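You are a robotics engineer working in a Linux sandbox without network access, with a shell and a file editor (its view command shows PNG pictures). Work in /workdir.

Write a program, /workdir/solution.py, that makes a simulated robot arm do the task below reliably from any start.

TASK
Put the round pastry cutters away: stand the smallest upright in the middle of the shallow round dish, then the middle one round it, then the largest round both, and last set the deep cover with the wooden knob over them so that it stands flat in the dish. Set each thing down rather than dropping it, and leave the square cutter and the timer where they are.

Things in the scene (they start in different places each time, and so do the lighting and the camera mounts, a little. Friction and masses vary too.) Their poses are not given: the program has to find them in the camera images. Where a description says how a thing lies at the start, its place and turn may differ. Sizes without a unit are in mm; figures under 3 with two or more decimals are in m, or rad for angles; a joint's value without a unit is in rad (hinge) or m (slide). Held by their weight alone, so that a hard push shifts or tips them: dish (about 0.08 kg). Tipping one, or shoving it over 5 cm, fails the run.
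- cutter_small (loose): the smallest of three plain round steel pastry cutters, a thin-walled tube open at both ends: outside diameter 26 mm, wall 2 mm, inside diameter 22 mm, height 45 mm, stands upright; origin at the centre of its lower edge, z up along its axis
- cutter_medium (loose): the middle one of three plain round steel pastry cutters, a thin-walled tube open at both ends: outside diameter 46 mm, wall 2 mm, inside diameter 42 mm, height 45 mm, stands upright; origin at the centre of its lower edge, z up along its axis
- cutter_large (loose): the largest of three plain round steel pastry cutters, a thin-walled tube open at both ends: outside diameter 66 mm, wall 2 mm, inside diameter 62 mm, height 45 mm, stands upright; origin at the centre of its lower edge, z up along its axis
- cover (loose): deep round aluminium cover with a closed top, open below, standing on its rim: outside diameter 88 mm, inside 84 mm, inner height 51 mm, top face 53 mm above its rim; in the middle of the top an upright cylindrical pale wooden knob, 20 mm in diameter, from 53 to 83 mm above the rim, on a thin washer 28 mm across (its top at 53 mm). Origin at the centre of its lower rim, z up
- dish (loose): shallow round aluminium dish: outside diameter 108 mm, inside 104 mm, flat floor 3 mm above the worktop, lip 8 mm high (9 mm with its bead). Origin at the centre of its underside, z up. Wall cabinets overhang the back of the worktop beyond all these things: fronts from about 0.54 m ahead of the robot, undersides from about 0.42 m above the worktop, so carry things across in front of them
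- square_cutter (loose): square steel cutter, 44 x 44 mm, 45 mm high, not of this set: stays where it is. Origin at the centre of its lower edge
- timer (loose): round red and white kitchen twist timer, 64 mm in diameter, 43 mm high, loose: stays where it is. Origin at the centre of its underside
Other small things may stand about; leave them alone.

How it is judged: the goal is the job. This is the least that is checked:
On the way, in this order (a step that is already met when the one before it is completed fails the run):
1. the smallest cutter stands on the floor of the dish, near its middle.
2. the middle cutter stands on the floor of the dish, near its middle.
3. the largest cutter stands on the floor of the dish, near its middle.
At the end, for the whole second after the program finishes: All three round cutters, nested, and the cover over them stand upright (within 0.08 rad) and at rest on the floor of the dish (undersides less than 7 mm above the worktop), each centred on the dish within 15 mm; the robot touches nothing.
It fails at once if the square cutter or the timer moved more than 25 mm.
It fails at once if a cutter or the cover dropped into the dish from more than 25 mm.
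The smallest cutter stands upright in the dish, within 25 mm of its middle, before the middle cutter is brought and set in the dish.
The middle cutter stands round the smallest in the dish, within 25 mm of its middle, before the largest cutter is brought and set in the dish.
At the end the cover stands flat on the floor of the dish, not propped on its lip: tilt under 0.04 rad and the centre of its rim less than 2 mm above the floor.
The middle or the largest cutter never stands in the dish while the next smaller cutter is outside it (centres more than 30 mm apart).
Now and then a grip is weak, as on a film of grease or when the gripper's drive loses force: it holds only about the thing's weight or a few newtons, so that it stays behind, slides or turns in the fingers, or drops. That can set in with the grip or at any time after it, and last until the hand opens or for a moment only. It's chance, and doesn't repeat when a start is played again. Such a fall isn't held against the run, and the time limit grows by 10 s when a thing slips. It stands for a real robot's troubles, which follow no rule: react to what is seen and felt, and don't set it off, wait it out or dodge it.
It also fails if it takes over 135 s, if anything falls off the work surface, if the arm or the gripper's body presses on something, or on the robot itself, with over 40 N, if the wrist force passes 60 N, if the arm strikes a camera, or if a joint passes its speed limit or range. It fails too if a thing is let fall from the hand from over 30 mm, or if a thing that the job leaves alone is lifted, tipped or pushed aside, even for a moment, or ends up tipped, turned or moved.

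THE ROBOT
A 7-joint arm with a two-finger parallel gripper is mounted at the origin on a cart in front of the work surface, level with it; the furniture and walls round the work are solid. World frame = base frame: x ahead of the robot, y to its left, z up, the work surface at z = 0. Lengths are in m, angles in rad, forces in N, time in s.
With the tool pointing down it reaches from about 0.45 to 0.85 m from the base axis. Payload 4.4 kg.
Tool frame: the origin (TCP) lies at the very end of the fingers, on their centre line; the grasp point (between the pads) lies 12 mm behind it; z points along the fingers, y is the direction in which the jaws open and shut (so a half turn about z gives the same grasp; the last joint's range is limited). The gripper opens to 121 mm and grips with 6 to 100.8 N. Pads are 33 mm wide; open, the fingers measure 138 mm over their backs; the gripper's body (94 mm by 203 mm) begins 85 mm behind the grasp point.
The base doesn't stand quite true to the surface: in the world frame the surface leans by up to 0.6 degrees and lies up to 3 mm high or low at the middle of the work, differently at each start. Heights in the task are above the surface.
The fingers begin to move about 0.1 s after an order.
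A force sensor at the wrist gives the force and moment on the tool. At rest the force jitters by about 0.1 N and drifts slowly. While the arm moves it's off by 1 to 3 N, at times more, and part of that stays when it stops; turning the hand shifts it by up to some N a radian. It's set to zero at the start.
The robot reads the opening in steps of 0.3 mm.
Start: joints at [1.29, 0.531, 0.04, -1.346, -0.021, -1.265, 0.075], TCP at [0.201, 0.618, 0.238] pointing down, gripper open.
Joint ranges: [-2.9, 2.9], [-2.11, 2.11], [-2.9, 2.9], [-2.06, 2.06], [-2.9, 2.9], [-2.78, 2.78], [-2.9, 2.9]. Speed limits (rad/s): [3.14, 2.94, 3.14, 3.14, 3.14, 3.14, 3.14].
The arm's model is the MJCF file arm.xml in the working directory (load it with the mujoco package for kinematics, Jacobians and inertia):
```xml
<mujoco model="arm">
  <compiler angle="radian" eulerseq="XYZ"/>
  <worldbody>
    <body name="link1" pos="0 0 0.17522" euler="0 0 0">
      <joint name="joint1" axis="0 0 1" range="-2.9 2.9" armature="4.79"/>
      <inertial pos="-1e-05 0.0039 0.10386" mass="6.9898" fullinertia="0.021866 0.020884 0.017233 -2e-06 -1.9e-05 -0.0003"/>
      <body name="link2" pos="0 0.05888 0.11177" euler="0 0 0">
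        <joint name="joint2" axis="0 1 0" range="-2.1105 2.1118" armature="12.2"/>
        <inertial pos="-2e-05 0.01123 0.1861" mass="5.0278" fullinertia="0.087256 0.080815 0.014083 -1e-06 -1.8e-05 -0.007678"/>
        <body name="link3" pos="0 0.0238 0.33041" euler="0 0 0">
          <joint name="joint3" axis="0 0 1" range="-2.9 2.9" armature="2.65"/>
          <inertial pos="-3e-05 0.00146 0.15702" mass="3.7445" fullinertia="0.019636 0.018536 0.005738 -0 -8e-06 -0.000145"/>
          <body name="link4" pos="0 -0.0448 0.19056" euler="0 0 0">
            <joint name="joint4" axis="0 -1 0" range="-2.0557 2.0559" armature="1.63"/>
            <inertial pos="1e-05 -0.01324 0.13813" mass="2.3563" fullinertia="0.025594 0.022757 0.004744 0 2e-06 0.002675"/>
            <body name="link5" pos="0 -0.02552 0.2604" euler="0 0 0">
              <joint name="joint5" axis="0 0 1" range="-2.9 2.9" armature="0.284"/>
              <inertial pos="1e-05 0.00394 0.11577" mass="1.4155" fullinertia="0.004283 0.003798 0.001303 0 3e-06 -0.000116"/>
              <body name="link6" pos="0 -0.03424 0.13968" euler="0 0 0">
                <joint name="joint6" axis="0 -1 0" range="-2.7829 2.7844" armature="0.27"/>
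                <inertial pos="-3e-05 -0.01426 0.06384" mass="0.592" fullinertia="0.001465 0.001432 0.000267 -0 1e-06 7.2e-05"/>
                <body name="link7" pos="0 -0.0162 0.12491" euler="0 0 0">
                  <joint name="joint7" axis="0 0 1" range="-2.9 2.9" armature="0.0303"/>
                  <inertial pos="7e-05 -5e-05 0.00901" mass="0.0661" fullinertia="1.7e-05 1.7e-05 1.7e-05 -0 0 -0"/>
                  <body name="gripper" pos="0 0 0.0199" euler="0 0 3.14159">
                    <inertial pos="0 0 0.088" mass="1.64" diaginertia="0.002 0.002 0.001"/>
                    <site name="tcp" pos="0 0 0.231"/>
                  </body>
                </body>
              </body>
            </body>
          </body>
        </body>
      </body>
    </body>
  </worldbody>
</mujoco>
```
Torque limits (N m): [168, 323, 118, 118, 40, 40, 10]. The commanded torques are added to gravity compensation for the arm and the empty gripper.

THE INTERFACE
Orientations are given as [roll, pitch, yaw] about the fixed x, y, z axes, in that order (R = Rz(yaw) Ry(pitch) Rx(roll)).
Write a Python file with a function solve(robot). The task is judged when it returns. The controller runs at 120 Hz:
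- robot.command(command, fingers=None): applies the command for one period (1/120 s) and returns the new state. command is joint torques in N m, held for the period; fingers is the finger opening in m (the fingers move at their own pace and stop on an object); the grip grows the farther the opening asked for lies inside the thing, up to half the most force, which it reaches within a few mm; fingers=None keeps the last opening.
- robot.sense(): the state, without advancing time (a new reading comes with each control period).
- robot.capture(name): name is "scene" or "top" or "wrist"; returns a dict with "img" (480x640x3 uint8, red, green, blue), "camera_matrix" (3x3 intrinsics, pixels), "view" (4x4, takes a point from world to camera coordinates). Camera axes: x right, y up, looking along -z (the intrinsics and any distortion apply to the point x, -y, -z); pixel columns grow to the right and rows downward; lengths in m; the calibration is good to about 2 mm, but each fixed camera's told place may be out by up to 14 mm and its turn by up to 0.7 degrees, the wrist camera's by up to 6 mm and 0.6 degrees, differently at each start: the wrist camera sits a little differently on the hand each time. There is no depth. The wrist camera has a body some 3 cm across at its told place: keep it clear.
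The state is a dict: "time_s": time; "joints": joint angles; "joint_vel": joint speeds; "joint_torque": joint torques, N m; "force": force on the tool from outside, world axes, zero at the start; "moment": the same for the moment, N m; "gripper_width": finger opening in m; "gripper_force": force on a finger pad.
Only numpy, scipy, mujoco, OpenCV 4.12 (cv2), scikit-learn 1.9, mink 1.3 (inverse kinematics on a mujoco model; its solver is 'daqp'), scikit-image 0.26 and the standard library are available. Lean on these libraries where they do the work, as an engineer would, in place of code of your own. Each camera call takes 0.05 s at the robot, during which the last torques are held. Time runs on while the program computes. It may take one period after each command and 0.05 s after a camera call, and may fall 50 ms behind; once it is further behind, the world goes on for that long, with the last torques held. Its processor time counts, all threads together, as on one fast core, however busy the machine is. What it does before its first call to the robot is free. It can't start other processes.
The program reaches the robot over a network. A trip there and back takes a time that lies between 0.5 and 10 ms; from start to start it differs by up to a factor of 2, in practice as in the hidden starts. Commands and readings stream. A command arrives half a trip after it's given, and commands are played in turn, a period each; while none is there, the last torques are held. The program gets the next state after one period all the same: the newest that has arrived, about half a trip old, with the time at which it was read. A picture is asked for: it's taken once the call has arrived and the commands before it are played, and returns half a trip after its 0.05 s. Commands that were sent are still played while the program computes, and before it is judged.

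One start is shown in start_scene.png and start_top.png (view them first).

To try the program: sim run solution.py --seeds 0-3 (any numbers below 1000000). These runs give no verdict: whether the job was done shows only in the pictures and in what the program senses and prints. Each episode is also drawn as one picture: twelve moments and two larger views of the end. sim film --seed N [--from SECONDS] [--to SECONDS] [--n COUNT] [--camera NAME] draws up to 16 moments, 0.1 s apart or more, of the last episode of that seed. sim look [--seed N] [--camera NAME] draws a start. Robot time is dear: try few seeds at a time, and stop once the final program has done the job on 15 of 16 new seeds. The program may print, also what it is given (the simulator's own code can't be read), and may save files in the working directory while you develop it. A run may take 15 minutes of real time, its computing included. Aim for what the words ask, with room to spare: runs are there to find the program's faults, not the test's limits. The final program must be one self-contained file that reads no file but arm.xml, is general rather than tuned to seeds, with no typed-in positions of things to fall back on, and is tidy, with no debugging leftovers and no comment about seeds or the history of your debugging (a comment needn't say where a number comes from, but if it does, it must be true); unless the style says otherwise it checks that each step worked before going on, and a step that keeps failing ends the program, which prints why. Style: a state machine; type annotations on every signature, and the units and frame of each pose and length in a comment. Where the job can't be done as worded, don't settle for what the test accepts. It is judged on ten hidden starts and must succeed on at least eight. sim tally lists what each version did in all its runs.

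View /workdir/start_scene.png

View /workdir/start_top.png

```bash
cd /workdir; ls -la; sim --help; nproc; python -V; cat arm.xml | head -5
```

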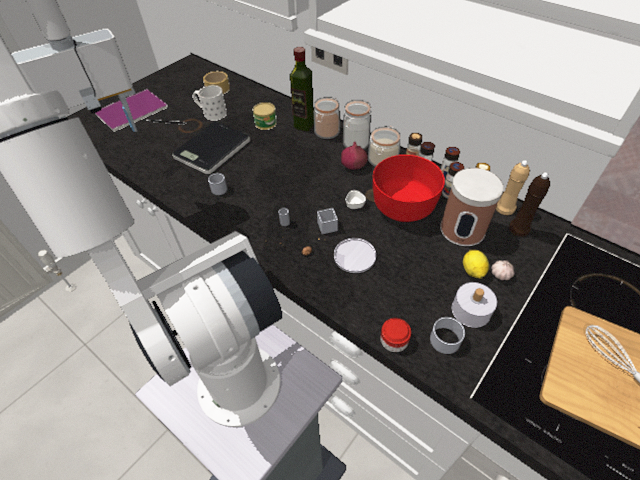

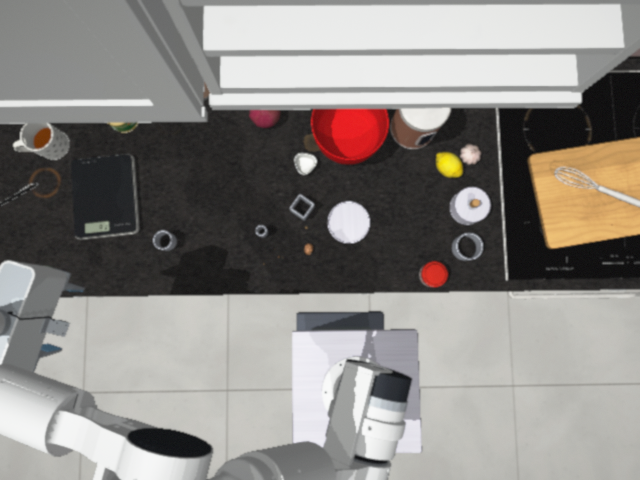

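```text
total 896
drwxr-xr-x  3 agent agent   4096 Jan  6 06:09 .
drwxr-xr-x 23 root  root    4096 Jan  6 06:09 ..
-rw-r--r--  1 agent agent   2417 Jan  1  1970 arm.xml
drwxr-xr-x  2 agent agent   4096 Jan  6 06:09 pics
-rw-r--r--  1 agent agent 541476 Jan  1  1970 start_scene.png
-rw-r--r--  1 agent agent 354985 Jan  1  1970 start_top.png
usage: sim [-h] {run,look,film,tally} ...

positional arguments:
  {run,look,film,tally}

options:
  -h, --help            show this help message and exit
4
Python 3.13.15
<mujoco model="arm">
  <compiler angle="radian" eulerseq="XYZ"/>
  <worldbody>
    <body name="link1" pos="0 0 0.17522" euler="0 0 0">
      <joint name="joint1" axis="0 0 1" range="-2.9 2.9" armature="4.79"/>
```

```bash
cd /workdir; sim run --help; sim look --help; sim film --help; ls pics; for s in 0 1 2 3 4 5; do sim look --seed $s --camera top; done; sim look --seed 0 --camera wrist; ls pics
```

```text
usage: sim run [-h] [--seeds SEEDS] [--film] program

positional arguments:
  program

options:
  -h, --help     show this help message and exit
  --seeds SEEDS
  --film
usage: sim look [-h] [--seed SEED] [--camera CAMERA]

options:
  -h, --help       show this help message and exit
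  --seed SEED
  --camera CAMERA
usage: sim film [-h] [--seed SEED] [--from START] [--to STOP] [--n N]
                [--camera CAMERA]

options:
  -h, --help       show this help message and exit
  --seed SEED
  --from START
  --to STOP
  --n N
  --camera CAMERA
picture: /workdir/pics/look_1.png
picture: /workdir/pics/look_2.png
picture: /workdir/pics/look_3.png
picture: /workdir/pics/look_4.png
picture: /workdir/pics/look_5.png
picture: /workdir/pics/look_6.png
picture: /workdir/pics/look_7.png
look_1.png
look_2.png
look_3.png
look_4.png
look_5.png
look_6.png
look_7.png
```

```bash
cd /workdir; python -c "
import cv2,numpy as np
im=[cv2.imread(f'pics/look_{i}.png') for i in range(1,8)]
print([i.shape for i in im])
cv2.imwrite('m.png',np.vstack([np.hstack(im[0:2]),np.hstack(im[2:4]),np.hstack(im[4:6])]))
"
```

View /workdir/m.png

View /workdir/pics/look_7.png

```text
[(480, 640, 3), (480, 640, 3), (480, 640, 3), (480, 640, 3), (480, 640, 3), (480, 640, 3), (480, 640, 3)]
```

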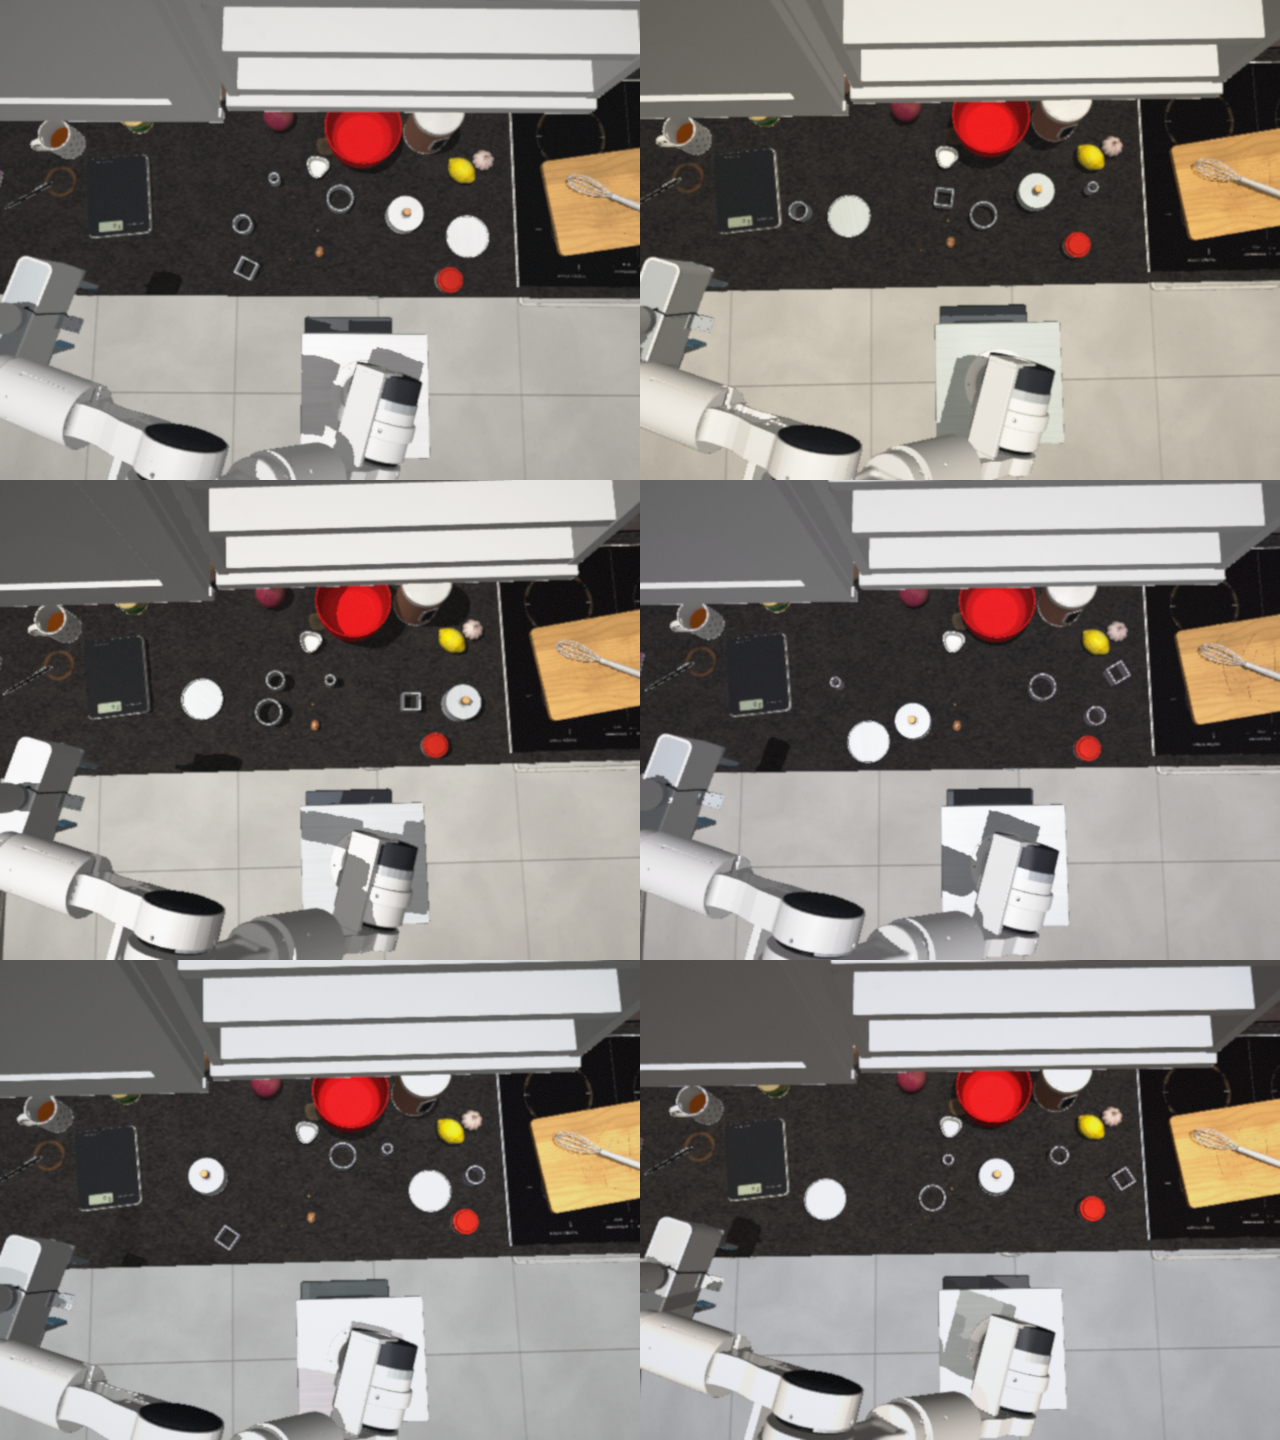

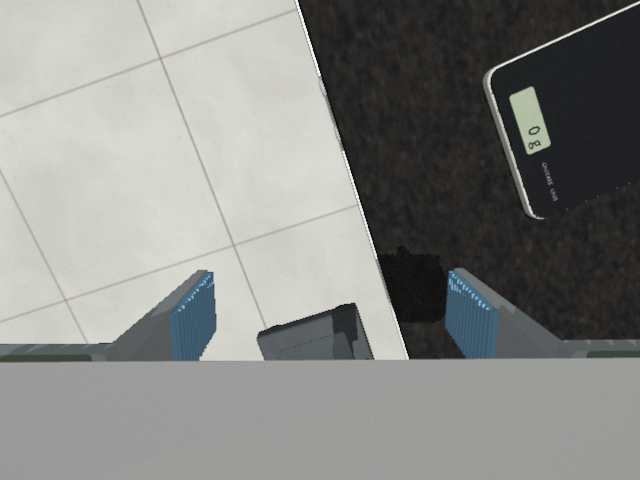

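```bash
cd /workdir; mkdir -p data; cat > p0.py <<'E'
import numpy as np, pickle, time, os
def solve(robot):
    np.set_printoptions(precision=4,suppress=True)
    s=robot.sense(); print(s)
    d={'s':s}
    for n in ['top','scene','wrist']:
        c=robot.capture(n); d[n]=c
        print(n,c.keys(),c['camera_matrix'],np.linalg.inv(c['view']))
    for i in range(10):
        s=robot.command(np.zeros(7)); print(s['time_s'],s['joints'],s['joint_vel'],s['force'],s['joint_torque'])
    print(os.getcwd())
    pickle.dump(d,open('data/start_%d.pkl'%int(time.time()*1000),'wb'))
E
sim run p0.py --seeds 0; ls data
```

```text
seed 0: ran (1.53 s)
  peaks (forces smoothed over 0.04 s; joint_speed as a share of its limit): {'wrist_N': 0.03, 'joint_speed': 0.0}
  printed:
    {'time_s': 0.0, 'joints': array([ 1.2903,  0.5319,  0.0404, -1.3465, -0.0213, -1.265 ,  0.0754]), 'joint_vel': array([-0.0006, -0.0002, -0.0005, -0.    ,  0.0003,  0.0009,  0.0001]), 'joint_torque': array([ -0.0681, -46.5426,  -2.1874,  16.6711,  -1.0388,  -0.0432,
             0.0186]), 'force': array([0., 0., 0.]), 'moment': array([-0.0044, -0.0028, -0.0066]), 'gripper_force': 0.0, 'gripper_width': 0.121047}
    top dict_keys(['img', 'camera_matrix', 'view']) [[518.0068   0.     322.8815]
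     [  0.     518.0068 229.2536]
     [  0.       0.       1.    ]] [[-0.003   0.991  -0.1336  0.2428]
     [-1.     -0.0036 -0.0037  0.1017]
     [-0.0042  0.1336  0.991   1.3448]
     [ 0.      0.      0.      1.    ]]
    scene dict_keys(['img', 'camera_matrix', 'view']) [[431.2621   0.     324.9248]
     [  0.     431.2621 245.1895]
     [  0.       0.       1.    ]] [[ 0.6366  0.5985 -0.4862 -0.1404]
     [-0.7704  0.4663 -0.4348 -0.395 ]
     [-0.0335  0.6514  0.758   0.861 ]
     [ 0.      0.      0.      1.    ]]
    wrist dict_keys(['img', 'camera_matrix', 'view']) [[422.7559   0.     324.0493]
     [  0.     422.7559 243.1899]
     [  0.       0.       1.    ]] [[ 0.9507  0.3017  0.0723  0.2214]
     [-0.3102  0.9246  0.2211  0.6924]
     [-0.0002 -0.2327  0.9726  0.4475]
     [ 0.      0.      0.      1.    ]]
    0.1583 [ 1.2903  0.5319  0.0404 -1.3465 -0.0213 -1.265   0.0754] [ 0.0001  0.0004  0.0001 -0.0002 -0.0002  0.0004 -0.0002] [-0.1288  0.0881 -0.1228] [ -0.0879 -46.4656  -2.2058  16.5688  -1.01    -0.018   -0.0076]
    0.1667 [ 1.2903  0.5319  0.0404 -1.3465 -0.0213 -1.265   0.0754] [-0.0005 -0.0004 -0.     -0.0003  0.0002  0.0001 -0.0001] [0.1025 0.0295 0.056 ] [ -0.0452 -46.4786  -2.2037  16.5868  -1.023   -0.044   -0.0072]
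    0.175 [ 1.2903  0.5319  0.0404 -1.3465 -0.0213 -1.265   0.0754] [-0.0003 -0.0003 -0.0002  0.0002  0.0001  0.0001 -0.0004] [0.0232 0.0853 0.0211] [ -0.0497 -46.49    -2.2063  16.5685  -1.0209  -0.056    0.0029]
    0.1833 [ 1.2903  0.5319  0.0404 -1.3465 -0.0213 -1.265   0.0754] [-0.0001 -0.      0.0008  0.0005  0.0002  0.0005  0.0002] [0.0738 0.1169 0.0109] [ -0.0315 -46.4791  -2.1992  16.5623  -1.0245  -0.0549  -0.0145]
    0.1917 [ 1.2903  0.5319  0.0404 -1.3465 -0.0213 -1.265   0.0754] [-0.0005 -0.0001 -0.     -0.0006 -0.0003 -0.0002 -0.0001] [0.0619 0.0348 0.0143] [ -0.0578 -46.4507  -2.2354  16.5839  -1.0384  -0.0572   0.014 ]
    0.2 [ 1.2903  0.5319  0.0404 -1.3465 -0.0213 -1.265   0.0754] [-0.0001 -0.0006 -0.0001 -0.0005 -0.0003 -0.0003 -0.0004] [-0.2121 -0.0507 -0.2137] [ -0.0448 -46.4743  -2.2011  16.5647  -1.0549  -0.057   -0.0065]
    0.2083 [ 1.2903  0.5319  0.0404 -1.3465 -0.0213 -1.265   0.0754] [-0.0003  0.0002 -0.0001  0.0004  0.0002  0.0003 -0.0001] [-0.0189  0.0146  0.0586] [ -0.0414 -46.4417  -2.2253  16.5434  -1.0614  -0.0409  -0.0044]
    0.2167 [ 1.2903  0.5319  0.0404 -1.3465 -0.0213 -1.265   0.0754] [ 0.0003  0.0004  0.0002  0.0001 -0.0002 -0.0001  0.0001] [-0.0516  0.0577  0.0293] [ -0.0541 -46.4856  -2.1967  16.6087  -1.0455  -0.0337  -0.011 ]
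    0.225 [ 1.2903  0.5319  0.0404 -1.3465 -0.0213 -1.265   0.0754] [ 0.0003 -0.0003  0.0001  0.0001 -0.0004  0.0001  0.    ] [ 0.1719  0.0372 -0.1249] [ -0.0275 -46.4583  -2.19    16.5494  -1.0097  -0.0636  -0.0031]
    0.2333 [ 1.2903  0.5319  0.0404 -1.3465 -0.0213 -1.265   0.0754] [-0.0004  0.0003 -0.0004 -0.0002  0.     -0.0001 -0.    ] [-0.0375 -0.0216 -0.0671] [ -0.0614 -46.4876  -2.1875  16.5752  -1.0089  -0.0275  -0.0029]
    /workdir
seed 0 drawn, picture: /workdir/pics/film_1_0.png
1 run
start_1799215870204.pkl
```

View /workdir/pics/film_1_0.png

```bash
cd /workdir; cat > a0.py <<'E'
import pickle,glob,numpy as np,cv2,mujoco
np.set_printoptions(precision=4,suppress=True)
d=pickle.load(open(sorted(glob.glob('data/start_*'))[0],'rb'))
m=mujoco.MjModel.from_xml_path('arm.xml');D=mujoco.MjData(m)
D.qpos[:]=d['s']['joints'];mujoco.mj_forward(m,D)
T=np.eye(4);T[:3,:3]=D.site_xmat[0].reshape(3,3);T[:3,3]=D.site_xpos[0]
print(T);print(np.linalg.inv(T)@np.linalg.inv(d['wrist']['view']))
print(D.xpos)
def proj(c,P):
    p=(c['view']@np.c_[P,np.ones(len(P))].T).T[:,:3]*[1,-1,-1]
    u=p@c['camera_matrix'].T;return u[:,:2]/u[:,2:]
for n in ['top','scene']:
    c=d[n];im=cv2.resize(c['img'][:,:,::-1],None,fx=2.5,fy=2.5,interpolation=cv2.INTER_CUBIC)
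    for x in np.arange(0.2,0.81,0.1):
        for y in np.arange(-0.5,0.71,0.1):
            u=(proj(c,np.array([[x,y,0]]))[0]+.5)*2.5
            cv2.circle(im,(int(u[0]),int(u[1])),2,(0,255,0),-1);cv2.putText(im,'%.1f,%.1f'%(x,y),(int(u[0]),int(u[1])),0,.35,(0,255,255))
    cv2.imwrite(n+'_g.png',im)
E
python a0.py
```

View /workdir/top_g.png

View /workdir/scene_g.png

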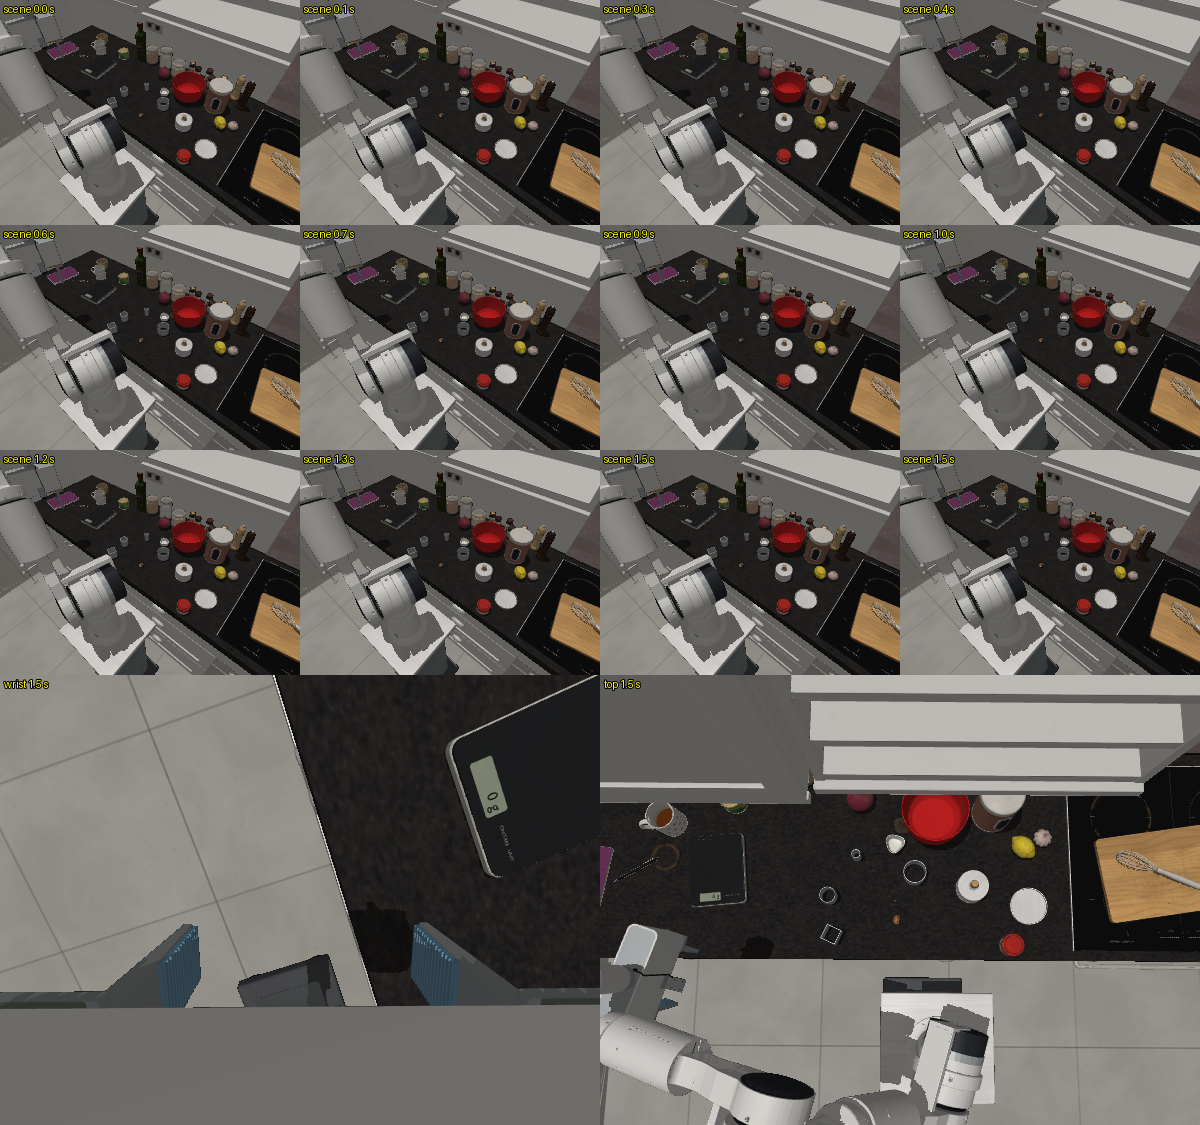

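```text
[[ 0.3095  0.9509 -0.0005  0.2011]
 [ 0.9509 -0.3095 -0.0013  0.6177]
 [-0.0014 -0.0001 -1.      0.2378]
 [ 0.      0.      0.      1.    ]]
[[-0.0008  0.9729  0.2313  0.077 ]
 [ 1.      0.0007  0.0003 -0.0038]
 [ 0.0001  0.2313 -0.9729 -0.2098]
 [ 0.      0.      0.      1.    ]]
[[ 0.      0.      0.    ]
 [ 0.      0.      0.1752]
 [-0.0566  0.0163  0.287 ]
 [-0.0331  0.1839  0.5718]
 [ 0.0371  0.2659  0.7351]
 [ 0.1207  0.5008  0.6558]
 [ 0.1855  0.6221  0.6136]
 [ 0.2012  0.6181  0.4887]
 [ 0.2012  0.618   0.4688]]
```

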